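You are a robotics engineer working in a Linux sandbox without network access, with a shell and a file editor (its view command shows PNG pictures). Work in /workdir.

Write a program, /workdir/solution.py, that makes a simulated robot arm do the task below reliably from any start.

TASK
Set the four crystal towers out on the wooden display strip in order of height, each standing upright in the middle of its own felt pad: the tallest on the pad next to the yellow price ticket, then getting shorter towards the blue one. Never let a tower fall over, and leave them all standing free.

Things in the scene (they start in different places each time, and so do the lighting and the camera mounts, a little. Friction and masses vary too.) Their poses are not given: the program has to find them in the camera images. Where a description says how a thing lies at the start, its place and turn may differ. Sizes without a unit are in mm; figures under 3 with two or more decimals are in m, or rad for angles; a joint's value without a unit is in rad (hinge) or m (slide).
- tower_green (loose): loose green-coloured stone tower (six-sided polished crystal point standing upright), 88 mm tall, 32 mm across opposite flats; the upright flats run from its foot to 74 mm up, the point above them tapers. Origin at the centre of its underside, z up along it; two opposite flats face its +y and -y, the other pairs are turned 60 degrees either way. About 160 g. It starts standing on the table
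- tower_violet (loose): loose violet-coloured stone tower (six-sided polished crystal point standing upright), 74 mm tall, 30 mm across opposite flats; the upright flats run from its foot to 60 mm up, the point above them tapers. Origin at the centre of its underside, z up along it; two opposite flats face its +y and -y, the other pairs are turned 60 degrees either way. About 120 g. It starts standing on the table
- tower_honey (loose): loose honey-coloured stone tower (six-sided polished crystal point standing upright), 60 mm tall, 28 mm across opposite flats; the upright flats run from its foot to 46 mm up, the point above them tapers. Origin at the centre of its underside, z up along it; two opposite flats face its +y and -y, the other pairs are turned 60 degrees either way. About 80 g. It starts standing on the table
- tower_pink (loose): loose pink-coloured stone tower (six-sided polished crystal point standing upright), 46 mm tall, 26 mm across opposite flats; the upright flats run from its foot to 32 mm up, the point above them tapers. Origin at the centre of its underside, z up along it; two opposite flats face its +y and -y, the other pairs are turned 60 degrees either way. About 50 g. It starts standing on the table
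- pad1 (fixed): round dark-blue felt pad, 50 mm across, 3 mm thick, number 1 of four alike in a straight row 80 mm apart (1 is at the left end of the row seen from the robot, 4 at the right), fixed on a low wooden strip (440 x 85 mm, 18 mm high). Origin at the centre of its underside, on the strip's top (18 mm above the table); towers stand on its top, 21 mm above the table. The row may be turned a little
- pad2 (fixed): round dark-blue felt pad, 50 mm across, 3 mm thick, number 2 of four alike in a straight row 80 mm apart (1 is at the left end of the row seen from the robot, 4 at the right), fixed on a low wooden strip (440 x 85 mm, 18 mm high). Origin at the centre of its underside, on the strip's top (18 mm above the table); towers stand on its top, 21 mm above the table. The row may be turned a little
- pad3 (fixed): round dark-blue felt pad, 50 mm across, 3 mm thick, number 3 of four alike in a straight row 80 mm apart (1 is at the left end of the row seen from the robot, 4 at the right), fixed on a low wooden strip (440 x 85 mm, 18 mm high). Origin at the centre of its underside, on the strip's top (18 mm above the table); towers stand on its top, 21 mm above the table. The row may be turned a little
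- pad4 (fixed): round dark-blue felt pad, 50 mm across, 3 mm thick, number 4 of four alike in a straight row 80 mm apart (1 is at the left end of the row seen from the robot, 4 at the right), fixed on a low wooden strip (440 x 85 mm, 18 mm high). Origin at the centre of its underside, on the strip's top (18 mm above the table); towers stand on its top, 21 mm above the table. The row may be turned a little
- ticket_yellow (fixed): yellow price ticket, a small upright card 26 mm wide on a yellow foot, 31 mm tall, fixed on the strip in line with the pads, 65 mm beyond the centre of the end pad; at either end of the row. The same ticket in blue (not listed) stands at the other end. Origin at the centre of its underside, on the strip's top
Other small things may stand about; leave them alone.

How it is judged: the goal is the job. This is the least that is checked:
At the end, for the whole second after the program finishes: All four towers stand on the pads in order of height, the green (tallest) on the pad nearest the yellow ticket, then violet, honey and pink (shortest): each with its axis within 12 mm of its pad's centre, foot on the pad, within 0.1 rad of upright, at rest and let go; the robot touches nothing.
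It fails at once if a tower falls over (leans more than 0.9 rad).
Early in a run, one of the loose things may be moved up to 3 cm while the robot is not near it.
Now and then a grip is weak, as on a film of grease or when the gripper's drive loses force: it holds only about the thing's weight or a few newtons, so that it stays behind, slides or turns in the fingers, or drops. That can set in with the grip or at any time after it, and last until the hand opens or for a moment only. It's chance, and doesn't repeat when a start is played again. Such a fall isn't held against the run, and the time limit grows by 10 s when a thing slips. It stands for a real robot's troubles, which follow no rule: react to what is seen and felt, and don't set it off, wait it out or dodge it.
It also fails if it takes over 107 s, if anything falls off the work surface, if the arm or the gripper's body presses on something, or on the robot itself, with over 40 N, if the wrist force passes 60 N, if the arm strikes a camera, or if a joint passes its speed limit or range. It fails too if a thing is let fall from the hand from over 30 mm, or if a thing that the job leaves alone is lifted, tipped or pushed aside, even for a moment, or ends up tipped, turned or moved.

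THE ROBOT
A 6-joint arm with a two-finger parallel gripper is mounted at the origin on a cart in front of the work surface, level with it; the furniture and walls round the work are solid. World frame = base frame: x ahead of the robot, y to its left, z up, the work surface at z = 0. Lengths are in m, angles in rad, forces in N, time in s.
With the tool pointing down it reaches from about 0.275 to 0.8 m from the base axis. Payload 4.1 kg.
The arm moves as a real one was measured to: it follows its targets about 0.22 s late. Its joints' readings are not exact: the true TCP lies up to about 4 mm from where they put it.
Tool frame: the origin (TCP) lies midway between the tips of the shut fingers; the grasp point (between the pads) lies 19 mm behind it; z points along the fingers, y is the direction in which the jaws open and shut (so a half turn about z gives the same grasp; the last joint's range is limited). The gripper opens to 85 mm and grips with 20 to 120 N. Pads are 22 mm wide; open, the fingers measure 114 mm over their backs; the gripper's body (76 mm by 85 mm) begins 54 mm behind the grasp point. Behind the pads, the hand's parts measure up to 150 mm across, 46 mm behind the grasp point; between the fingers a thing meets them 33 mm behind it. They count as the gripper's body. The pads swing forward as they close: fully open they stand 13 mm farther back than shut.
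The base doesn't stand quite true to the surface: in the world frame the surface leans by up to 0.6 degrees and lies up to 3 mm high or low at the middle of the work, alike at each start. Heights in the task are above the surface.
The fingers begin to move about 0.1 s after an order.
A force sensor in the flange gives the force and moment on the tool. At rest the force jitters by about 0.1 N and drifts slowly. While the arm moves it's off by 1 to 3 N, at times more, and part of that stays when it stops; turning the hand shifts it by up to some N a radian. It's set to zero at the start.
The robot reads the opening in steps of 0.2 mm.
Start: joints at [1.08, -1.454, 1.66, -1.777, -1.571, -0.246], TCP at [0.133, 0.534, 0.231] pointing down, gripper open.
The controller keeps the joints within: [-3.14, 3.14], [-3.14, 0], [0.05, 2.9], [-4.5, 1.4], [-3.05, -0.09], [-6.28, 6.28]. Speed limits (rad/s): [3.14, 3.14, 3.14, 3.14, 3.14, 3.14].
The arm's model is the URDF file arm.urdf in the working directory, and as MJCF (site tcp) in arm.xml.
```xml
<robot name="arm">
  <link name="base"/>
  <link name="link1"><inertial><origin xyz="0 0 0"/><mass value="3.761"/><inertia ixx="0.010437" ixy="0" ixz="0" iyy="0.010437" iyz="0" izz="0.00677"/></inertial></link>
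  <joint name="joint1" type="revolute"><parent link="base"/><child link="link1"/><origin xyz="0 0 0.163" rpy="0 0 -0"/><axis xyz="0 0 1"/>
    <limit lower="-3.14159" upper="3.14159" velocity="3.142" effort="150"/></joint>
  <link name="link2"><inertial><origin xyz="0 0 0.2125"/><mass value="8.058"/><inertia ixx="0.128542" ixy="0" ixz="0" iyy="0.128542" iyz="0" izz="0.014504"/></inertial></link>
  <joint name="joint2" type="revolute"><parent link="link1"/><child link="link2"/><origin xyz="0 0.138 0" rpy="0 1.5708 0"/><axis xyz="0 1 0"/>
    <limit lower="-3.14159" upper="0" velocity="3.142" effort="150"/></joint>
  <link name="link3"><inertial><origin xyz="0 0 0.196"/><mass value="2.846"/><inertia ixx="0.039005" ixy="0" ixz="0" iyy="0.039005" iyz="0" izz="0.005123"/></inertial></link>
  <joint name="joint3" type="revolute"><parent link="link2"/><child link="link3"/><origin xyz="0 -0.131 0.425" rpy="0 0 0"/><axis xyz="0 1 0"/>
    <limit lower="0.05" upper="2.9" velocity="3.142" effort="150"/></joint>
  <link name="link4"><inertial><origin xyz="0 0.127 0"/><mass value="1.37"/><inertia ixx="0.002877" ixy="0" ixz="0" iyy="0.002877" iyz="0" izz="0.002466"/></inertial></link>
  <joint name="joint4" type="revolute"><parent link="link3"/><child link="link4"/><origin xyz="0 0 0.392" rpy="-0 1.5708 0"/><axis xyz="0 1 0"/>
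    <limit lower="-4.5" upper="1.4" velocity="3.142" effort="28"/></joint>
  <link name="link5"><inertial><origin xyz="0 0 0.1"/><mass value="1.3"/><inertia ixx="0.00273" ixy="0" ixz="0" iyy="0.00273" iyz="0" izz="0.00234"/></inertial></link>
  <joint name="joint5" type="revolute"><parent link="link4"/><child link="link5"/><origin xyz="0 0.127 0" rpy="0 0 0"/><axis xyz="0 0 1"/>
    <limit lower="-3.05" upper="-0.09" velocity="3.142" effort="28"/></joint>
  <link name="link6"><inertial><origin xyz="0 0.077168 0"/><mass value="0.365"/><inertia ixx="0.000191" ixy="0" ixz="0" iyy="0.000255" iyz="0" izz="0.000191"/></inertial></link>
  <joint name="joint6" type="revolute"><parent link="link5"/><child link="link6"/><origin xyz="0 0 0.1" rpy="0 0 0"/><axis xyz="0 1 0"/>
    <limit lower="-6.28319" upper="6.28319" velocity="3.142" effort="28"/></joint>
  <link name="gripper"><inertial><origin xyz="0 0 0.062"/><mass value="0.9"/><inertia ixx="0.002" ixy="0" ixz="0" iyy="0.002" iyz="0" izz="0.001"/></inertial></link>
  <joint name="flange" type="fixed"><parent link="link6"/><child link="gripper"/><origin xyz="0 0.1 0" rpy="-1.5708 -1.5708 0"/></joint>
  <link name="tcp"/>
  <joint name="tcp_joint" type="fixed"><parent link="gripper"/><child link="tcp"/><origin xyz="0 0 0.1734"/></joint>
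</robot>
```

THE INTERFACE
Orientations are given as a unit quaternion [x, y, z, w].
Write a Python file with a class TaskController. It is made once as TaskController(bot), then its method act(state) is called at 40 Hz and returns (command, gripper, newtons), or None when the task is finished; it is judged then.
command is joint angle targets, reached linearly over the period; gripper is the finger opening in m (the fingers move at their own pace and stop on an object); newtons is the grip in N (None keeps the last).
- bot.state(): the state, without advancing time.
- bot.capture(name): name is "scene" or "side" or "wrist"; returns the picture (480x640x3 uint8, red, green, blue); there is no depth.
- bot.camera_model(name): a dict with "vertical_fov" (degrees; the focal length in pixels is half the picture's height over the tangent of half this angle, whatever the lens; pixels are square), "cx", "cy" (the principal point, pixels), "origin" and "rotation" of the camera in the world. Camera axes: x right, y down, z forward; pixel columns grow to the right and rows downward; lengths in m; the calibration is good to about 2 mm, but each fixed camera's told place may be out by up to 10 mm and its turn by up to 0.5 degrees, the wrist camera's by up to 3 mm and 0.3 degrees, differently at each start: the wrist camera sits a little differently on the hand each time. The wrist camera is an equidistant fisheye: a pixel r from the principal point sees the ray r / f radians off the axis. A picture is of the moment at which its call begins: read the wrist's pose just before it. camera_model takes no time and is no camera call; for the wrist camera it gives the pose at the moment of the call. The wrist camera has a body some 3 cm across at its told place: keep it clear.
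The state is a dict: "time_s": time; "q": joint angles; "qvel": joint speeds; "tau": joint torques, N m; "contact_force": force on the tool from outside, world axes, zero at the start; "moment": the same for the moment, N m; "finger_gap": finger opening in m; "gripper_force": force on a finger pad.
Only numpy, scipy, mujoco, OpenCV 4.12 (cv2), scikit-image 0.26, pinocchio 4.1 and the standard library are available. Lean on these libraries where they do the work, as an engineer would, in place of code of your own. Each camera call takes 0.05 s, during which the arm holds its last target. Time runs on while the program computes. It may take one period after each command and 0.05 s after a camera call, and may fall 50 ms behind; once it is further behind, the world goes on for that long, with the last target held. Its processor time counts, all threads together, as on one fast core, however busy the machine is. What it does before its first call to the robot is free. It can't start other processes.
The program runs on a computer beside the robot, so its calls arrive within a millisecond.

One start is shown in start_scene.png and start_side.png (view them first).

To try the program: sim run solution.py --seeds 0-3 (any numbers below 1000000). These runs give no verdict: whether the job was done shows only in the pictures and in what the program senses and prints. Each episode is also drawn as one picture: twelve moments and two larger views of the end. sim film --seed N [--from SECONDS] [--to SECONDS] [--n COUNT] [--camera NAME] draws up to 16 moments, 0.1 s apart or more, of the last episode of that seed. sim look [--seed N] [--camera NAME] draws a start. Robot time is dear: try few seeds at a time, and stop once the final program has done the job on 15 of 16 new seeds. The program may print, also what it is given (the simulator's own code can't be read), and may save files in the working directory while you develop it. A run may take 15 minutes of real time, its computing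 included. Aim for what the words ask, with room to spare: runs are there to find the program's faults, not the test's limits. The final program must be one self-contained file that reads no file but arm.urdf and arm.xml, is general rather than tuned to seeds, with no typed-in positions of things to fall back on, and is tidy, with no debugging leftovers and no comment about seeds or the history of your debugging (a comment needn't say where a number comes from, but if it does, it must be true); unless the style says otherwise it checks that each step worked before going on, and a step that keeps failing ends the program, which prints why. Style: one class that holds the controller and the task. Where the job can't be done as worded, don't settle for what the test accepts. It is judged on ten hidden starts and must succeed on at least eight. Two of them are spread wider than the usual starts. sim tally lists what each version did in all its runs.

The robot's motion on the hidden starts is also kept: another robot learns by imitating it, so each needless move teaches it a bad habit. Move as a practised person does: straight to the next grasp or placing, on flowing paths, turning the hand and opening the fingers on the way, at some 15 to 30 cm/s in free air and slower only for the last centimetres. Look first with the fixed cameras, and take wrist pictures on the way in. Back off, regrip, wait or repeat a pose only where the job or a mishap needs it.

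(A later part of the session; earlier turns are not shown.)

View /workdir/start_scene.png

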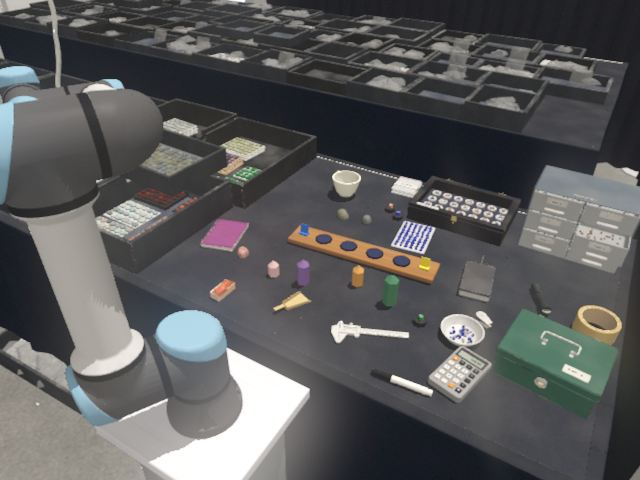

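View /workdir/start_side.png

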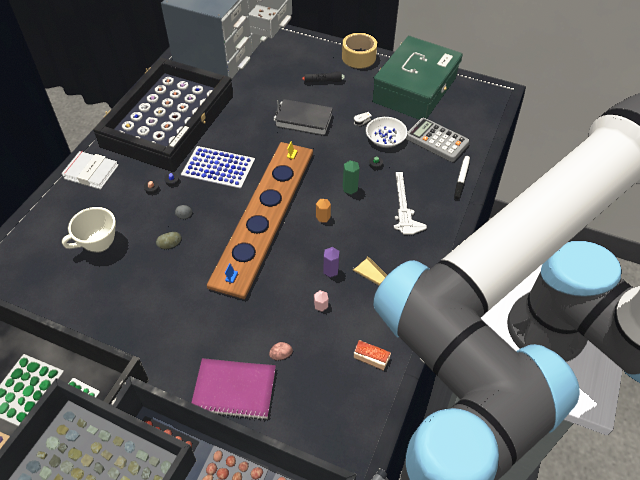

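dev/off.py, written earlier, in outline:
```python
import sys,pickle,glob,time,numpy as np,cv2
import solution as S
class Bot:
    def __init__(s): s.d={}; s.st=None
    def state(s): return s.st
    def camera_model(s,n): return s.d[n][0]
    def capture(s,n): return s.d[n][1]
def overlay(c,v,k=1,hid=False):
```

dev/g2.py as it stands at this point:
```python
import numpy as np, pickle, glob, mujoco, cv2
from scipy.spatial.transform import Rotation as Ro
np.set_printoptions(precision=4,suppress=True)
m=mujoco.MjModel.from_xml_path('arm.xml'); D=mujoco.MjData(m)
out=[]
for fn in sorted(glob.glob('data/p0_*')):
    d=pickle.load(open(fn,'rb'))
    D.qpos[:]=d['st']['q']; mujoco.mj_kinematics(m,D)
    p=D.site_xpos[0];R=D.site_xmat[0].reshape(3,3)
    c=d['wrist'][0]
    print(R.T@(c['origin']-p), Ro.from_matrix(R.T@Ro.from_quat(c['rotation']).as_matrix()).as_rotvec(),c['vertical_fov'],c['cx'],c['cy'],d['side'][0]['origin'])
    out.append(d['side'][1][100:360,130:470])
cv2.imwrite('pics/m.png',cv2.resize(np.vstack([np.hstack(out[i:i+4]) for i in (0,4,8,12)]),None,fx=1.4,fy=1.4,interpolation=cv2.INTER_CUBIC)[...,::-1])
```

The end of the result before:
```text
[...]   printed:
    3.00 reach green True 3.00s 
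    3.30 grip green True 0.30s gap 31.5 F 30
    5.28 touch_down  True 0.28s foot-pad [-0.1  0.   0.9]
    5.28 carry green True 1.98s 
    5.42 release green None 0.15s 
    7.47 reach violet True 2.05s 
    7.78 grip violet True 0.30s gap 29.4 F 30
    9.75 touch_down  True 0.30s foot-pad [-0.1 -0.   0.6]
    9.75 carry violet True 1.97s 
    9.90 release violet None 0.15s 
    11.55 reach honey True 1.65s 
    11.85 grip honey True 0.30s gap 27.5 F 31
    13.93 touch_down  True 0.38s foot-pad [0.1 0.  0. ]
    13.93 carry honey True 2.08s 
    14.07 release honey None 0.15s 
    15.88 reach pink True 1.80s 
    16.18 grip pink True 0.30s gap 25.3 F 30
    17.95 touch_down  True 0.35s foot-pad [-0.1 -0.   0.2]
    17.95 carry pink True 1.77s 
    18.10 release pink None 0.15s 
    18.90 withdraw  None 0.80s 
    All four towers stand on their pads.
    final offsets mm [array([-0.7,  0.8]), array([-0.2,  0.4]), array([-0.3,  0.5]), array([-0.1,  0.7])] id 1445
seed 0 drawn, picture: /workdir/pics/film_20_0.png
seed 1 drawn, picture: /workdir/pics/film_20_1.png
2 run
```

View /workdir/pics/film_20_0.png

```bash
cd /workdir; cat > dev/rp.py <<'E'
import sys; sys.path.insert(0,'dev')
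from off import *
def load(i): return pickle.load(open(f'data/r_{i}.pkl','rb'))
def restore(c,p,after=False):
    c.strip,ts,c.in_hand=p['after'] if after else (p['strip'],p['towers'],p['in_hand'])
    for w,t in zip(c.towers,ts): w.pose=t
    c.held=next((w for w in c.towers if w.name==p['held']),None)
if __name__=='__main__':
    log,pics=load(sys.argv[1]); t0,t1=float(sys.argv[2]),float(sys.argv[3]); c=S.TaskController(None); out=[]
    for p in pics:
        v=p['v']
        if t0<=v.time<=t1 and 'after' in p:
            restore(c,p,True); im=overlay(c,v,1) if len(sys.argv)<5 else v.image.copy()
            cv2.putText(im,f"{v.time:.2f} {p['phase']}",(5,20),0,.7,(255,255,0),2); out.append(im)
    out=out[:12]
    while len(out)%3: out.append(out[0]*0)
    cv2.imwrite('pics/m.png',np.vstack([np.hstack(out[i:i+3]) for i in range(0,len(out),3)])[...,::-1])
E
cat > dev/tr.py <<'E'
import sys; sys.path.insert(0,'dev')
from rp import *
np.set_printoptions(precision=1,suppress=True,linewidth=200)
log,pics=load(sys.argv[1]); t0,t1=float(sys.argv[2]),float(sys.argv[3]); c=S.TaskController(None)
for st,r,ph,cpu,tg in log[::int(sys.argv[4]) if len(sys.argv)>4 else 1]:
    if t0<=st['time_s']<=t1: print(f"{st['time_s']:.3f} {ph:10s}",c.hand_pose(st['q'])[:3,3]*1e3,tg[:3,3]*1e3,st['contact_force'],st['moment']*100,f"gap {st['finger_gap']*1e3:.1f} F {st['gripper_force']:.1f} cpu {cpu*1e3:.0f}")
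E
python3 dev/rp.py 1446 11.5 21; python3 dev/tr.py 1446 16 19.7; python3 dev/tr.py 1446 5.1 5.9
```

View /workdir/pics/m.png

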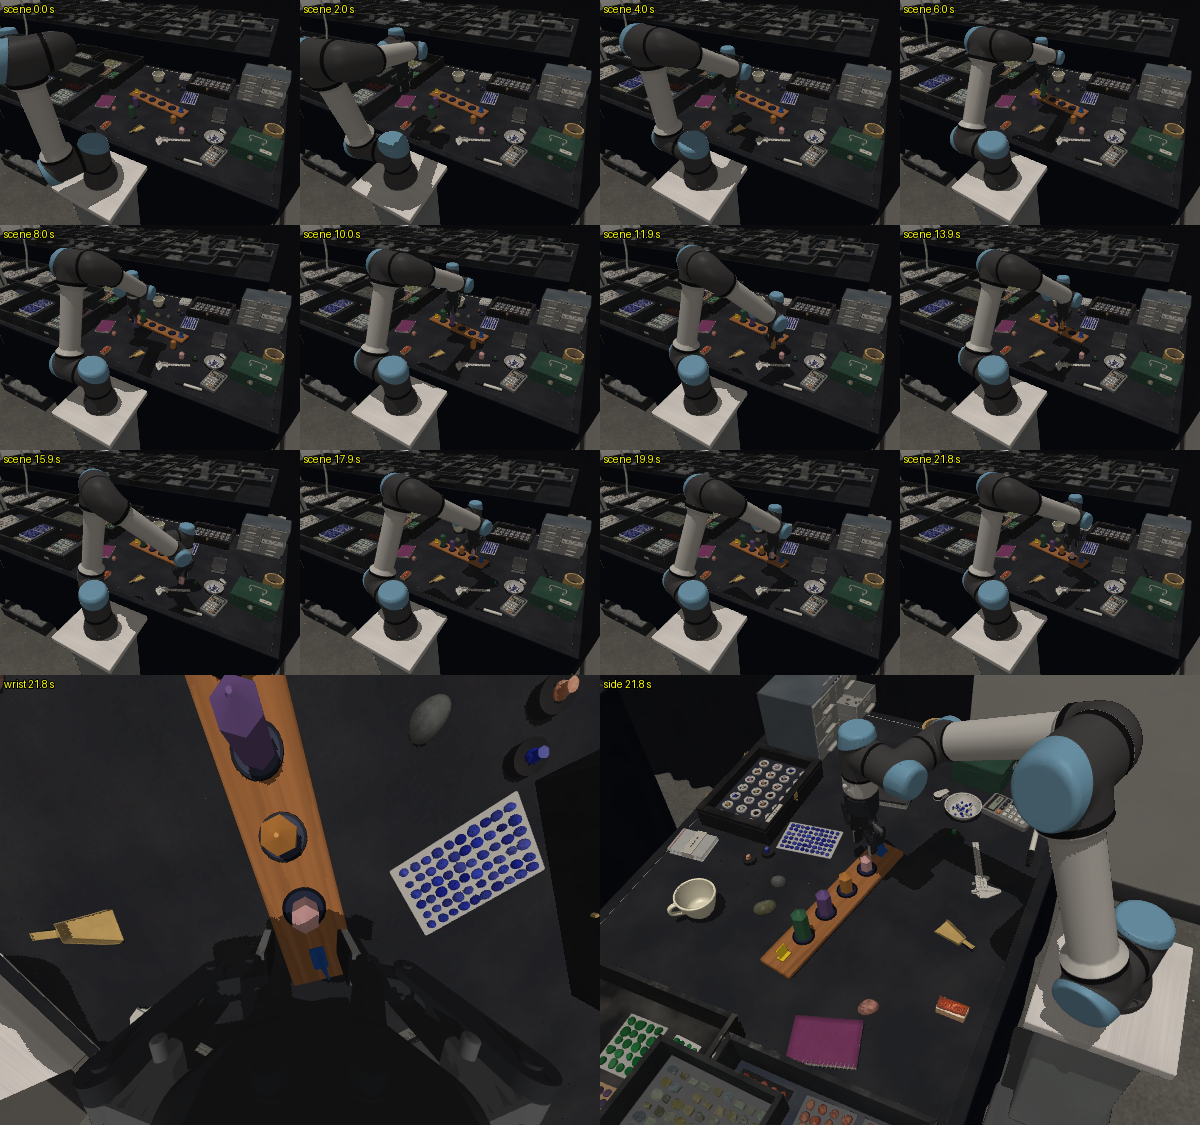

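```text
16.000 reach      [ 442.2 -216.8   23.4] [ 441.9 -216.5   15.6] [ 1.1 -0.3  0.4] [-2.8 -1.9 -0.5] gap 47.9 F 0.0 cpu 0
16.025 reach      [ 442.1 -216.8   21.6] [ 441.9 -216.5   15. ] [ 1.5 -0.8  0.1] [-3.1 -2.5 -1.2] gap 47.9 F 0.0 cpu 1
16.050 reach      [ 442.  -216.7   20. ] [ 441.8 -216.5   14.4] [ 1.1 -0.6  0. ] [-3.3 -1.9 -0.1] gap 47.9 F 0.0 cpu 0
16.075 reach      [ 442.  -216.7   18.6] [ 441.8 -216.5   13.8] [ 1.4 -0.3  0.2] [-1.9 -3.  -0. ] gap 47.9 F 0.0 cpu 0
16.100 reach      [ 441.9 -216.6   17.4] [ 441.8 -216.4   13.4] [ 1.5 -0.1  0.2] [-2.7 -2.5 -0.6] gap 47.9 F 0.0 cpu 1
16.125 reach      [ 442.  -216.6   16.6] [ 441.8 -216.4   13.1] [ 1.3 -0.2  0.1] [-2.7 -2.2 -0.3] gap 47.9 F 0.0 cpu 0
16.150 reach      [ 441.9 -216.6   15.7] [ 441.8 -216.4   12.9] [ 1.2 -0.3 -0.1] [-2.  -1.8 -0.9] gap 47.9 F 0.0 cpu 0
16.175 reach      [ 441.9 -216.5   15. ] [ 441.8 -216.4   12.8] [ 1.2 -0.3  0.2] [-2.7 -2.5 -0.8] gap 47.9 F 0.0 cpu 0
16.200 reach      [ 441.9 -216.5   14.4] [ 441.8 -216.4   12.8] [ 1.3 -0.5  0. ] [-3.  -3.  -0.8] gap 47.9 F 0.0 cpu 0
16.225 grip       [ 441.8 -216.5   13.9] [ 441.8 -216.4   12.8] [ 1.4 -0.3  0.2] [-2.9 -1.6 -0.2] gap 47.9 F 0.0 cpu 0
16.250 grip       [ 441.8 -216.4   13.5] [ 441.8 -216.4   12.8] [ 1.3 -0.4  0.4] [-2.9 -1.2 -1.3] gap 47.9 F 0.0 cpu 7
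16.325 grip       [ 441.8 -216.4   13. ] [ 441.8 -216.4   12.8] [ 0.9 -0.3  0.7] [-3.7 -1.9 -1.1] gap 47.9 F 0.0 cpu 0
16.350 grip       [ 441.8 -216.4   12.9] [ 441.8 -216.4   12.8] [ 1.  -0.3  0.6] [-2.3 -1.4 -0.7] gap 45.6 F 0.0 cpu 0
16.375 grip       [ 441.8 -216.4   12.9] [ 441.8 -216.4   12.8] [ 0.8 -0.5  0.4] [-2.6 -1.6 -0.9] gap 42.2 F 0.0 cpu 0
16.400 grip       [ 441.8 -216.4   12.8] [ 441.8 -216.4   12.8] [ 0.8 -0.4  0.5] [-1.2 -0.9 -0.9] gap 38.6 F 0.0 cpu 0
16.425 grip       [ 441.8 -216.4   12.8] [ 441.8 -216.4   12.8] [ 1.  -0.2  0.6] [-2.3 -2.1 -1.3] gap 34.7 F 0.0 cpu 0
16.450 grip       [ 441.8 -216.4   12.8] [ 441.8 -216.4   12.8] [ 1.  -0.3  0.5] [-2.4 -1.8 -0.5] gap 31.1 F 0.0 cpu 0
16.475 grip       [ 441.8 -216.4   12.8] [ 441.8 -216.4   12.8] [ 1.  -0.1  0.5] [-2.2 -2.3 -0.7] gap 27.3 F 0.0 cpu 0
16.500 grip       [ 441.9 -216.5   12.9] [ 441.8 -216.4   12.8] [ 1.7 -1.3  2.2] [-19.8 -10.8  -1. ] gap 25.3 F 30.3 cpu 0
16.525 carry      [ 441.9 -216.5   12.9] [ 441.8 -216.4   13. ] [ 1.  -0.2  1.8] [-0.9 -3.3 -0.2] gap 25.3 F 30.6 cpu 7
16.550 carry      [ 441.9 -216.5   12.9] [ 441.8 -216.4   13.3] [ 1.1 -0.1  2.2] [-2.4 -8.2 -0.1] gap 25.3 F 30.6 cpu 0
16.575 carry      [ 441.9 -216.5   12.9] [ 441.8 -216.4   13.8] [ 1.2 -0.3  2. ] [-4.2 -7.5 -0.9] gap 25.3 F 30.6 cpu 0
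16.600 carry      [ 441.9 -216.5   12.9] [ 441.8 -216.4   14.7] [ 1.4 -0.5  1.2] [ -8.  -11.   -1.5] gap 25.3 F 30.5 cpu 0
16.625 carry      [ 441.9 -216.4   13. ] [ 441.8 -216.4   16.1] [ 1.  -0.2 -0.4] [-2.8 -1.1 -0.2] gap 25.3 F 30.3 cpu 0
16.650 carry      [ 441.8 -216.4   13.1] [ 441.8 -216.4   18. ] [ 1.  -0.2 -0.5] [-2.2 -2.3 -0.5] gap 25.3 F 30.3 cpu 0
16.675 carry      [ 441.7 -216.4   13.4] [ 441.8 -216.4   20.5] [ 1.  -0.1 -0.6] [-3.8 -1.4 -0.2] gap 25.3 F 30.3 cpu 0
16.700 carry      [ 441.7 -216.3   13.9] [ 441.8 -216.4   23.5] [ 0.8 -0.  -1.1] [-3.  -2.5 -0.9] gap 25.3 F 30.3 cpu 1
16.725 carry      [ 441.7 -216.3   14.8] [ 441.8 -216.4   27.1] [ 1.2  0.2 -1.6] [-2.8 -4.  -0.3] gap 25.3 F 30.3 cpu 0
16.750 carry      [ 441.6 -216.3   16.1] [ 441.8 -216.4   31. ] [ 0.9 -0.  -1.6] [-2.4 -2.7 -0.2] gap 25.3 F 30.3 cpu 0
16.775 carry      [ 441.6 -216.3   17.8] [ 441.8 -216.4   34.9] [ 1.  -0.2 -1.8] [-4.3 -3.5 -1.1] gap 25.6 F 17.7 cpu 0
16.800 carry      [ 441.6 -216.3   20. ] [ 441.9 -216.3   38.8] [ 1.5 -0.1 -2. ] [-2.3 -3.8 -0.4] gap 25.8 F 15.8 cpu 0
16.825 carry      [ 441.7 -216.3   22.7] [ 442.4 -216.    42.5] [ 1.6  0.2 -1.3] [-2.9 -2.7 -2.3] gap 25.8 F 14.7 cpu 0
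16.850 carry      [ 441.7 -216.3   25.9] [ 443.4 -215.1   45.9] [ 1.2 -0.3 -1.2] [-3.7 -2.7 -0. ] gap 25.8 F 14.2 cpu 0
16.875 carry      [ 441.8 -216.4   29.3] [ 445.  -213.9   49.1] [ 1.5 -0.6 -1. ] [-4.9 -1.8 -1.3] gap 25.8 F 13.9 cpu 0
16.900 carry      [ 442.  -216.4   32.8] [ 447.1 -212.3   52.2] [ 1.6 -0.5 -1.1] [-8.7  1.8 -0.2] gap 25.8 F 13.8 cpu 0
16.925 carry      [ 442.3 -216.2   36.4] [ 449.8 -210.2   55.1] [ 1.  -1.1 -1.1] [-11.9   5.7  -1.1] gap 25.8 F 13.8 cpu 0
16.950 carry      [ 443.  -215.8   39.9] [ 453.  -207.7   58. ] [ 0.3 -1.5 -1. ] [-12.9   9.    0. ] gap 25.8 F 13.8 cpu 0
16.975 carry      [ 444.  -215.1   43.3] [ 456.8 -204.7   60.7] [-0.2 -1.1 -0.6] [-12.6   9.6  -0.7] gap 25.8 F 13.8 cpu 0
17.000 carry      [ 445.5 -214.1   46.6] [ 461.1 -201.3   63.2] [ 0.  -1.4 -0.6] [-14.8  11.   -0.1] gap 25.8 F 13.8 cpu 0
17.025 carry      [ 447.4 -212.6   49.7] [ 465.8 -197.6   65.6] [-0.3 -1.   0.2] [-13.3  12.    0.6] gap 25.8 F 13.8 cpu 0
17.050 carry      [ 449.9 -210.8   52.8] [ 470.8 -193.7   67.7] [ 0.3 -1.6 -0.2] [-15.   12.4   0.3] gap 25.8 F 13.8 cpu 0
17.075 carry      [ 452.8 -208.6   55.7] [ 476.1 -189.6   69.6] [ 0.3 -1.6  0.1] [-13.9  12.9  -0.9] gap 25.8 F 13.8 cpu 1
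17.100 carry      [ 456.3 -206.    58.4] [ 481.4 -185.4   71.2] [ 0.5 -1.2 -0.2] [-15.1  11.7  -0.1] gap 25.8 F 13.8 cpu 1
17.125 carry      [ 460.3 -203.1   61. ] [ 486.8 -181.2   72.6] [-0.3 -0.8  0.9] [-13.3  10.8   0.2] gap 25.8 F 13.8 cpu 1
17.150 carry      [ 464.6 -199.8   63.5] [ 492.2 -176.9   73.9] [-0.2 -0.6  0.2] [-10.7   8.7   0.8] gap 25.8 F 13.8 cpu 0
17.175 carry      [ 469.3 -196.3   65.6] [ 503.1 -168.4   75.9] [ 0.2 -0.7  0.1] [-9.5  6.7  0. ] gap 25.8 F 13.8 cpu 0
17.200 carry      [ 474.2 -192.6   67.7] [ 514.1 -159.8   77.3] [ 0.7 -1.5 -0.5] [-8.5  3.8 -0.3] gap 25.8 F 13.8 cpu 13
17.275 carry      [ 490.1 -180.4   72.6] [ 519.6 -155.5   77.8] [ 1.8 -0.5 -0. ] [-0.5 -8.8  0.1] gap 25.8 F 13.8 cpu 1
17.300 carry      [ 495.5 -176.2   73.9] [ 525.1 -151.2   78.2] [ 0.7  0.3 -0.2] [  2.5 -12.9  -1.1] gap 25.8 F 13.8 cpu 0
17.325 carry      [ 500.7 -172.2   75. ] [ 530.6 -146.8   78.5] [ 0.1 -0.7 -0.4] [-9.1  1.8 -0.2] gap 25.8 F 13.8 cpu 0
17.350 carry      [ 505.9 -168.1   76. ] [ 536.1 -142.5   78.7] [ 0.6 -0.8 -0.7] [-5.8  1.7 -0.1] gap 25.8 F 13.8 cpu 1
17.375 carry      [ 511.2 -163.9   76.8] [ 541.6 -138.2   78.8] [ 0.5 -0.9 -1.1] [-5.7  1.3 -0.4] gap 25.8 F 13.8 cpu 0
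17.400 carry      [ 516.7 -159.7   77.4] [ 547.1 -133.9   78.7] [ 0.1 -0.6 -0.6] [-4.4  0.3 -0.1] gap 25.8 F 13.8 cpu 0
17.425 carry      [ 522.1 -155.4   77.9] [ 552.6 -129.6   78.5] [ 0.3 -0.4 -1.1] [-3.9 -1.1  0.4] gap 25.8 F 13.8 cpu 0
17.450 carry      [ 527.6 -151.1   78.3] [ 558.1 -125.3   78.2] [ 0.3 -0.8 -1.1] [-5.9 -1.   0.4] gap 25.8 F 13.8 cpu 0
17.475 carry      [ 533.1 -146.8   78.6] [ 563.6 -121.    77.8] [ 1.5  0.2 -1.2] [-3.3 -1.2 -0.8] gap 25.8 F 13.8 cpu 0
17.500 carry      [ 538.6 -142.5   78.7] [ 569.1 -116.7   77.2] [ 0.8 -0.2 -0.5] [-5.  -1.7 -0. ] gap 25.8 F 13.8 cpu 0
17.525 carry      [ 544.2 -138.2   78.8] [ 574.6 -112.4   76.5] [ 0.8  0.6 -1.4] [-3.8 -2.1  0.2] gap 25.8 F 13.8 cpu 0
17.550 carry      [ 549.7 -133.9   78.7] [ 580.  -108.1   75.6] [ 0.9  0.2 -1.3] [-4.3 -1.8 -0.5] gap 25.8 F 13.8 cpu 0
17.575 carry      [ 555.2 -129.5   78.5] [ 590.3 -100.    73.3] [ 0.5  0.3 -1.1] [-3.6 -2.2 -0.6] gap 25.8 F 13.8 cpu 0
17.600 carry      [ 560.7 -125.2   78.1] [599.4 -92.9  70.3] [ 0.8 -0.1 -1.3] [-4.4 -3.1 -0.6] gap 25.8 F 13.8 cpu 11
17.675 carry      [ 577.4 -112.2   76.2] [603.2 -89.9  68.6] [ 0.9  0.8 -0.5] [  1.3 -11.4  -0.6] gap 25.8 F 13.8 cpu 1
17.700 carry      [ 582.7 -108.    75.2] [606.6 -87.3  66.8] [ 0.9  0.3 -0.5] [  7.6 -16.3  -0.9] gap 25.8 F 13.8 cpu 0
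17.725 carry      [ 587.6 -104.1   74.2] [609.4 -85.1  64.9] [ 0.4 -0.2 -0.3] [ 0.4 -7.7 -1.8] gap 25.8 F 13.8 cpu 0
17.750 carry      [ 592.3 -100.3   73. ] [611.7 -83.3  62.8] [ 1.4  0.1 -0.2] [  4.6 -11.5  -0.8] gap 25.8 F 13.8 cpu 0
17.775 carry      [596.6 -96.8  71.6] [613.4 -81.9  60.6] [ 1.5  0.4 -0.4] [  5.2 -13.2  -0.6] gap 25.8 F 13.8 cpu 0
17.800 carry      [600.5 -93.6  70. ] [614.6 -81.   58.2] [2.  0.1 0.4] [  6.4 -14.9  -0.7] gap 25.8 F 13.8 cpu 0
17.825 carry      [603.9 -90.7  68.2] [615.2 -80.5  55.6] [2.2 0.2 0.1] [  7.8 -14.9  -0.2] gap 25.8 F 13.8 cpu 0
17.850 carry      [606.9 -88.2  66.3] [615.3 -80.5  53. ] [ 2.2  0.9 -0.6] [  8.2 -16.4  -0.3] gap 25.8 F 13.8 cpu 0
17.875 carry      [609.4 -86.1  64.2] [615.3 -80.5  50.5] [ 2.3  0.7 -0.5] [  7.6 -15.6  -1.2] gap 25.8 F 13.8 cpu 0
17.900 carry      [611.3 -84.4  62. ] [615.3 -80.4  48.1] [ 2.2  1.  -0.2] [  9.6 -18.3  -0.2] gap 25.8 F 13.8 cpu 0
17.925 carry      [612.8 -83.2  59.6] [615.3 -80.4  45.9] [2.1 0.8 0.3] [  8.3 -16.8  -0.1] gap 25.8 F 13.8 cpu 0
17.950 carry      [613.7 -82.3  57.1] [615.3 -80.4  44. ] [1.6 1.  0.5] [  5.1 -12.9  -0.4] gap 25.8 F 13.8 cpu 0
17.975 carry      [614.3 -81.7  54.6] [615.3 -80.4  40.7] [1.1 0.4 0.2] [ 3.1 -8.2 -0.8] gap 25.8 F 13.8 cpu 0
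18.000 carry      [614.7 -81.3  52.1] [615.4 -80.4  38.3] [ 1.1  0.5 -0.4] [ 0.8 -5.7 -0.2] gap 25.8 F 13.8 cpu 16
18.075 carry      [615.1 -80.7  45.4] [615.5 -80.3  37.5] [ 1.3  0.4 -0.4] [-0.3 -4.5 -1. ] gap 25.8 F 13.8 cpu 0
18.100 carry      [615.2 -80.6  43.6] [615.5 -80.3  36.8] [ 0.9 -0.5 -0.5] [-3.  -2.5 -0.5] gap 25.8 F 13.8 cpu 0
18.125 carry      [615.3 -80.5  41.9] [615.6 -80.3  36.3] [ 1.2 -0.1 -0.8] [-2.8 -4.6 -1.8] gap 25.8 F 13.8 cpu 0
18.150 carry      [615.3 -80.5  40.5] [615.6 -80.2  35.9] [ 1.  -0.3 -0.9] [-3.2 -3.4 -1.6] gap 25.8 F 13.8 cpu 1
18.175 carry      [615.3 -80.4  39.2] [615.6 -80.2  35.8] [ 1.2 -0.3 -1.1] [-2.4 -3.  -1.7] gap 25.8 F 13.8 cpu 0
18.200 carry      [615.4 -80.4  38.2] [615.7 -80.2  35.7] [ 0.8 -0.7 -1.1] [-4.2 -2.7 -0.2] gap 25.8 F 13.8 cpu 0
18.225 carry      [615.4 -80.3  37.4] [615.7 -80.2  35.7] [ 0.8 -0.9 -0.7] [-2.5 -2.1  0. ] gap 25.8 F 13.8 cpu 0
18.250 carry      [615.4 -80.3  36.8] [615.7 -80.2  35.7] [ 0.6 -0.6 -0.6] [-3.5 -2.4 -0.4] gap 25.8 F 13.8 cpu 0
18.275 touch_down [615.5 -80.2  36.3] [615.7 -80.2  35.4] [ 1.1 -0.4 -0.6] [-2.8 -3.5 -0.7] gap 25.8 F 13.8 cpu 0
18.300 touch_down [615.5 -80.2  36. ] [615.7 -80.2  35.1] [ 1.6 -0.6 -0.3] [-3.6 -3.1 -1.1] gap 25.8 F 13.8 cpu 1
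18.325 touch_down [615.5 -80.2  35.9] [615.7 -80.2  34.8] [ 1.3 -0.6 -0.3] [-3.8 -2.7 -0.6] gap 25.8 F 13.8 cpu 0
18.350 touch_down [615.6 -80.2  35.8] [615.7 -80.2  34.5] [ 1.2 -0.6 -0.3] [-3. -3.  0.] gap 25.8 F 13.8 cpu 0
18.375 touch_down [615.6 -80.2  35.7] [615.7 -80.2  34.2] [ 1.1 -0.4 -0. ] [-3.4 -3.7 -0.8] gap 25.8 F 13.8 cpu 0
18.400 touch_down [615.6 -80.2  35.6] [615.7 -80.2  33.9] [ 1.4 -0.6 -0.2] [-3.1 -3.3 -1.8] gap 25.8 F 13.8 cpu 0
18.425 touch_down [615.7 -80.2  35.5] [615.7 -80.2  33.6] [ 1.1 -0.5  0.1] [-3.6 -2.6 -1. ] gap 25.8 F 13.8 cpu 0
18.450 touch_down [615.7 -80.2  35.4] [615.7 -80.2  33.3] [ 1.  -0.7  0. ] [-3.3 -3.2 -0.6] gap 25.8 F 13.8 cpu 0
18.475 touch_down [615.7 -80.1  35.2] [615.7 -80.2  33. ] [ 1.4 -0.6 -0. ] [-3.4 -2.6 -0.5] gap 25.8 F 13.8 cpu 1
18.500 touch_down [615.7 -80.2  35. ] [615.7 -80.2  32.7] [ 1.1 -0.7  0.1] [-3.6 -3.2 -0.5] gap 25.8 F 13.8 cpu 0
18.525 touch_down [615.7 -80.1  34.8] [615.7 -80.2  32.4] [ 1.2 -0.6  0.2] [-4.  -3.3 -0.5] gap 25.8 F 13.8 cpu 0
18.550 touch_down [615.7 -80.1  34.6] [615.7 -80.2  32.1] [ 1.2 -0.4  0.2] [-3.5 -2.6  0.1] gap 25.8 F 13.8 cpu 0
18.575 touch_down [615.7 -80.1  34.4] [615.7 -80.2  31.8] [ 1.2 -0.4  0.3] [-3.3 -3.5 -0.8] gap 25.8 F 13.8 cpu 0
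18.600 touch_down [615.7 -80.1  34.1] [615.7 -80.2  31.5] [ 1.  -0.4  0.1] [-3.1 -2.5 -1.7] gap 25.8 F 13.8 cpu 0
18.625 touch_down [615.7 -80.1  33.9] [615.7 -80.2  31.2] [ 1.  -0.1 -0.5] [-1.6 -3.  -1.4] gap 25.8 F 13.8 cpu 0
18.650 touch_down [615.7 -80.1  33.6] [615.7 -80.2  30.9] [ 0.7 -0.1  1.5] [-0.8  7.6  0.5] gap 25.8 F 13.9 cpu 0
18.675 touch_down [615.7 -80.2  33.4] [615.7 -80.2  30.6] [ 0.9 -0.   1.8] [ 1.   6.7 -0.6] gap 25.8 F 13.9 cpu 0
18.700 touch_down [615.8 -80.2  33.2] [615.7 -80.2  30.3] [ 0.9 -0.2  1.6] [1.  7.  0.1] gap 25.8 F 13.8 cpu 0
18.725 touch_down [615.8 -80.2  32.9] [615.7 -80.2  30. ] [0.5 0.  1.6] [ 1.2  7.1 -0.2] gap 25.8 F 13.8 cpu 0
18.750 touch_down [615.8 -80.2  32.6] [615.7 -80.2  29.7] [ 0.6 -0.2  1.6] [2.6 7.4 0.6] gap 25.8 F 13.8 cpu 1
18.775 touch_down [615.8 -80.2  32.4] [615.7 -80.2  29.4] [ 0.6 -0.   1.7] [ 2.5  7.  -0.9] gap 25.8 F 13.8 cpu 1
18.800 touch_down [615.8 -80.2  32.1] [615.7 -80.2  29.1] [0.6 0.2 1.5] [ 3.1  8.2 -1.1] gap 25.8 F 13.8 cpu 0
18.825 touch_down [615.8 -80.2  31.8] [615.7 -80.2  28.8] [0.7 0.2 1.6] [2.6 8.1 0.1] gap 25.8 F 13.8 cpu 0
18.850 touch_down [615.8 -80.2  31.5] [615.7 -80.2  28.5] [ 0.7 -0.1  1.6] [ 2.6  7.2 -0.7] gap 25.8 F 13.8 cpu 0
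18.875 touch_down [615.8 -80.2  31.2] [615.7 -80.2  28.2] [ 0.7 -0.1  1.6] [ 2.6  7.9 -0.4] gap 25.8 F 13.8 cpu 1
18.900 touch_down [615.8 -80.2  30.9] [615.7 -80.2  27.9] [ 1.  -0.2  1.5] [ 2.3  6.6 -0.6] gap 25.8 F 13.8 cpu 0
18.925 touch_down [615.8 -80.2  30.6] [615.7 -80.2  27.6] [ 1.  -0.3  1.7] [ 2.1  5.3 -0.5] gap 25.8 F 13.8 cpu 0
18.950 touch_down [615.8 -80.2  30.3] [615.7 -80.2  27.3] [ 1.1 -0.1  1.5] [ 1.8  5.1 -0.3] gap 25.8 F 13.8 cpu 0
18.975 touch_down [615.8 -80.2  30. ] [615.7 -80.2  27. ] [ 0.6 -0.4  1.5] [2.2 7.3 0.9] gap 25.8 F 13.8 cpu 1
19.000 touch_down [615.8 -80.2  29.7] [615.7 -80.2  26.7] [ 0.7 -0.6  1.6] [ 1.9  5.6 -0.7] gap 25.8 F 13.8 cpu 1
19.025 touch_down [615.8 -80.2  29.4] [615.7 -80.2  26.4] [ 0.9 -0.4  1.5] [ 2.2  6.6 -0.1] gap 25.8 F 13.8 cpu 0
19.050 touch_down [615.8 -80.2  29.1] [615.7 -80.2  26.1] [ 1.1 -0.4  1.7] [ 2.8  6.3 -0.6] gap 25.8 F 13.8 cpu 0
19.075 touch_down [615.8 -80.2  28.8] [615.7 -80.2  25.8] [ 0.9 -0.5  1.5] [ 1.4  6.8 -0.3] gap 25.8 F 13.8 cpu 1
19.100 touch_down [615.8 -80.2  28.5] [615.7 -80.2  25.5] [ 1.1 -0.1  1.8] [ 2.8  7.3 -2.3] gap 25.8 F 13.8 cpu 0
19.125 touch_down [615.8 -80.2  28.2] [615.7 -80.2  25.2] [ 0.9 -0.3  1.9] [ 3.   6.1 -1. ] gap 25.8 F 13.8 cpu 0
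19.150 touch_down [615.8 -80.2  27.9] [615.7 -80.2  24.9] [ 1.1 -0.2  1.7] [ 2.7  6.  -0.8] gap 25.8 F 13.8 cpu 0
19.175 touch_down [615.8 -80.2  27.6] [615.7 -80.2  24.6] [0.7 0.3 1.7] [ 3.6  5.3 -1.7] gap 25.8 F 13.8 cpu 0
19.200 touch_down [615.8 -80.2  27.3] [615.7 -80.2  24.3] [0.8 0.  1.8] [ 3.   5.6 -1. ] gap 25.8 F 13.8 cpu 0
19.225 touch_down [615.8 -80.2  27. ] [615.7 -80.2  24. ] [0.8 0.2 2. ] [ 4.7  7.4 -1.4] gap 25.8 F 13.8 cpu 0
19.250 touch_down [615.8 -80.2  26.7] [615.7 -80.2  23.7] [0.7 0.2 1.7] [ 4.1  5.9 -0.5] gap 25.8 F 13.8 cpu 0
19.275 touch_down [615.8 -80.2  26.4] [615.7 -80.2  23.4] [0.7 0.1 1.6] [2.7 6.2 0.3] gap 25.8 F 13.8 cpu 0
19.300 touch_down [615.8 -80.2  26.1] [615.7 -80.2  23.1] [0.5 0.1 1.6] [ 1.5  6.1 -1.3] gap 25.8 F 13.8 cpu 0
19.325 touch_down [615.8 -80.2  25.8] [615.7 -80.2  22.8] [0.7 0.1 1.4] [ 3.7  7.5 -1.3] gap 25.8 F 13.8 cpu 0
19.350 touch_down [615.8 -80.2  25.5] [615.7 -80.2  22.5] [ 0.5 -0.1  1.3] [2.8 8.2 0.3] gap 25.8 F 13.8 cpu 1
19.375 touch_down [615.8 -80.2  25.2] [615.7 -80.2  22.2] [ 0.4 -0.1  1.2] [ 2.5  6.5 -0.7] gap 25.8 F 13.8 cpu 0
19.400 touch_down [615.8 -80.2  24.9] [615.7 -80.2  21.9] [ 0.5 -0.4  1.3] [ 2.4  6.6 -0.4] gap 25.8 F 13.8 cpu 1
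19.425 release    [615.8 -80.2  24.6] [615.7 -80.2  24.6] [0.4 0.2 7.7] [-0.2  6.2 -0.3] gap 25.8 F 15.8 cpu 0
19.450 release    [616.  -80.2  24.6] [615.7 -80.2  24.6] [0.4 0.2 9.2] [-2.6  0.9 -0.6] gap 25.8 F 15.3 cpu 0
19.475 release    [616.2 -80.3  24.5] [615.7 -80.2  24.6] [ 0.5  0.  11.1] [-3.8 -0.6 -0.8] gap 25.8 F 15.3 cpu 0
19.500 release    [616.3 -80.4  24.5] [615.7 -80.2  24.6] [ 0.6  0.1 11.8] [-4.4 -4.2 -0.4] gap 26.0 F 14.7 cpu 0
19.525 release    [616.4 -80.4  24.5] [615.7 -80.2  24.6] [ 1.1 -0.1 10. ] [-3.5 -7.1 -1.3] gap 26.0 F 13.9 cpu 0
19.550 release    [616.2 -80.3  24.5] [615.7 -80.2  24.6] [-5.7  2.9  8.3] [ 77.4 170.9   0.1] gap 28.3 F 4.2 cpu 0
19.575 withdraw   [615.8 -80.1  24.3] [615.7 -80.2  24.8] [-1.5  1.8  4. ] [37.9 72.2 -1.7] gap 31.7 F 1.7 cpu 0
19.600 withdraw   [615.7 -80.1  24.2] [615.7 -80.2  25.1] [1.5 0.1 0.2] [-2.1 -3.2 -0.2] gap 35.4 F 0.0 cpu 1
19.625 withdraw   [615.7 -80.1  24.2] [615.7 -80.2  25.6] [1.5 0.1 0.4] [-2.4 -3.3 -1. ] gap 39.2 F 0.0 cpu 1
19.650 withdraw   [615.7 -80.1  24.2] [615.7 -80.2  26.5] [1.4 0.1 0.4] [-0.9 -3.8  0.1] gap 42.8 F 0.0 cpu 1
19.675 withdraw   [615.7 -80.1  24.3] [615.7 -80.2  27.9] [ 1.3 -0.   0.3] [-0.9 -3.2 -0.8] gap 46.4 F 0.0 cpu 0
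19.700 withdraw   [615.7 -80.1  24.5] [615.7 -80.2  29.8] [ 1.5 -0.1 -0.1] [-2.5 -4.6 -1.1] gap 47.7 F 0.0 cpu 0
5.100 carry      [661.2 156.3  85.3] [661.4 156.4  76.3] [-1.2  0.3 -2.2] [-1.1  2.6 -0.9] gap 31.5 F 30.1 cpu 1
5.125 carry      [661.2 156.3  83.2] [661.4 156.4  75.4] [-1.4  0.1 -1.9] [-1.9  1.8 -0.1] gap 31.5 F 30.1 cpu 0
5.150 carry      [661.2 156.3  81.4] [661.4 156.4  74.7] [-1.5 -0.1 -1.9] [-0.8  2.3  1. ] gap 31.5 F 30.1 cpu 0
5.175 carry      [661.2 156.4  79.8] [661.4 156.4  74.2] [-1.  -0.5 -1.5] [-1.6  3.1 -0.8] gap 31.5 F 30.1 cpu 1
5.200 carry      [661.2 156.4  78.4] [661.4 156.4  73.9] [-0.8 -0.2 -1.7] [-1.4  3.1  0. ] gap 31.5 F 30.1 cpu 0
5.225 carry      [661.3 156.4  77.2] [661.4 156.4  73.6] [-0.2 -0.1 -1.2] [-1.3  2.  -0.1] gap 31.5 F 30.1 cpu 0
5.250 carry      [661.3 156.4  76.2] [661.4 156.4  73.5] [-0.7 -0.5 -1.4] [-1.4  1.8  0.1] gap 31.5 F 30.1 cpu 0
5.275 carry      [661.3 156.4  75.4] [661.4 156.4  73.5] [-0.7 -0.1 -1.5] [-1.4  3.3 -0.3] gap 31.5 F 30.1 cpu 0
5.300 touch_down [661.2 156.4  74.7] [661.4 156.4  73.2] [-0.3  0.3 -1.7] [-1.   1.   0.6] gap 31.5 F 30.1 cpu 0
5.325 touch_down [661.2 156.4  74.2] [661.4 156.4  72.9] [-0.5  0.4 -1.8] [-0.8  1.3 -0.2] gap 31.5 F 30.1 cpu 0
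5.350 touch_down [661.2 156.4  73.9] [661.4 156.4  72.6] [-0.5  0.6 -1.1] [-1.3  2.7 -0.5] gap 31.5 F 30.1 cpu 0
5.375 touch_down [661.3 156.4  73.7] [661.4 156.4  72.3] [-0.6  0.6 -1.2] [-0.6  2.   0.3] gap 31.5 F 30.1 cpu 0
5.400 touch_down [661.3 156.4  73.5] [661.4 156.4  72. ] [-0.7  0.5 -1.3] [-0.7  0.8  1.3] gap 31.5 F 30.1 cpu 0
5.425 touch_down [661.3 156.4  73.4] [661.4 156.4  71.7] [-0.6  0.2 -1.1] [-1.2  1.9 -0.9] gap 31.5 F 30.1 cpu 0
5.450 touch_down [661.3 156.4  73.2] [661.4 156.4  71.4] [-0.6  0.2 -0.9] [-1.8  2.3  1. ] gap 31.5 F 30.1 cpu 0
5.475 touch_down [661.3 156.4  73.1] [661.4 156.4  71.1] [-0.6  0.2 -0.9] [-0.7  1.8  0.5] gap 31.5 F 30.1 cpu 0
5.500 touch_down [661.3 156.4  72.9] [661.4 156.4  70.8] [-0.7  0.1 -1.2] [-0.5  0.7 -0.5] gap 31.5 F 30.1 cpu 0
5.525 release    [661.3 156.4  72.7] [661.4 156.4  72.7] [-1.6 -0.2  3.2] [-3.1 25.9 -0.2] gap 31.5 F 30.7 cpu 0
5.550 release    [661.4 156.4  72.7] [661.4 156.4  72.7] [-1.7  0.1  4.8] [-2.  35.7  0.7] gap 31.5 F 30.7 cpu 0
5.575 release    [661.5 156.4  72.6] [661.4 156.4  72.7] [-2.2  0.1  6.3] [-2.7 51.5 -0.6] gap 31.5 F 31.0 cpu 0
5.600 release    [661.6 156.4  72.6] [661.4 156.4  72.7] [-2.6 -0.1  6.9] [-1.7 54.6 -0.7] gap 31.5 F 31.1 cpu 0
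5.625 release    [661.6 156.4  72.6] [661.4 156.4  72.7] [-2.3  0.3  5.9] [-2.7 48.2  0.4] gap 31.5 F 31.1 cpu 0
5.650 release    [661.5 156.4  72.6] [661.4 156.4  72.7] [-0.9  0.3  0.3] [ 0.   4.  -0.2] gap 33.9 F 0.0 cpu 0
5.675 reach      [661.4 156.4  72.4] [661.4 156.4  73. ] [-0.4  0.1  0.4] [-1.1  4.  -0.7] gap 37.3 F 0.0 cpu 2
5.700 reach      [661.4 156.4  72.4] [661.4 156.4  73.3] [-0.8  0.2  0.2] [-1.6  3.4  0.3] gap 41.1 F 0.0 cpu 0
5.725 reach      [661.4 156.4  72.4] [661.4 156.4  73.9] [-0.5 -0.   0.4] [-1.   2.6  0.1] gap 44.7 F 0.0 cpu 0
5.750 reach      [661.4 156.4  72.5] [661.4 156.4  74.8] [-0.5  0.   0.2] [-1.1  2.5 -0.2] gap 48.4 F 0.0 cpu 0
5.775 reach      [661.3 156.4  72.6] [661.4 156.4  76.2] [-0.6  0.1  0.3] [-0.4  3.7 -0.4] gap 52.2 F 0.0 cpu 0
5.800 reach      [661.3 156.4  72.8] [661.4 156.4  78.1] [-0.6  0.2 -0.1] [ 0.5  1.7 -0.7] gap 53.7 F 0.0 cpu 0
5.825 reach      [661.3 156.4  73.2] [661.4 156.4  80.5] [-0.6  0.1 -0.4] [-0.4  1.3 -0.2] gap 53.9 F 0.0 cpu 0
5.850 reach      [661.3 156.4  73.8] [661.4 156.4  83.5] [-0.5  0.2 -0.7] [-0.2  2.5 -0. ] gap 53.9 F 0.0 cpu 0
5.875 reach      [661.3 156.4  74.7] [661.4 156.4  87.1] [-0.3 -0.  -0.7] [-0.9  0.7 -0.4] gap 53.9 F 0.0 cpu 0
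5.900 reach      [661.2 156.4  76. ] [661.4 156.4  91.3] [-0.6 -0.4 -0.7] [-2.1  2.4 -0.1] gap 54.1 F 0.0 cpu 0
```

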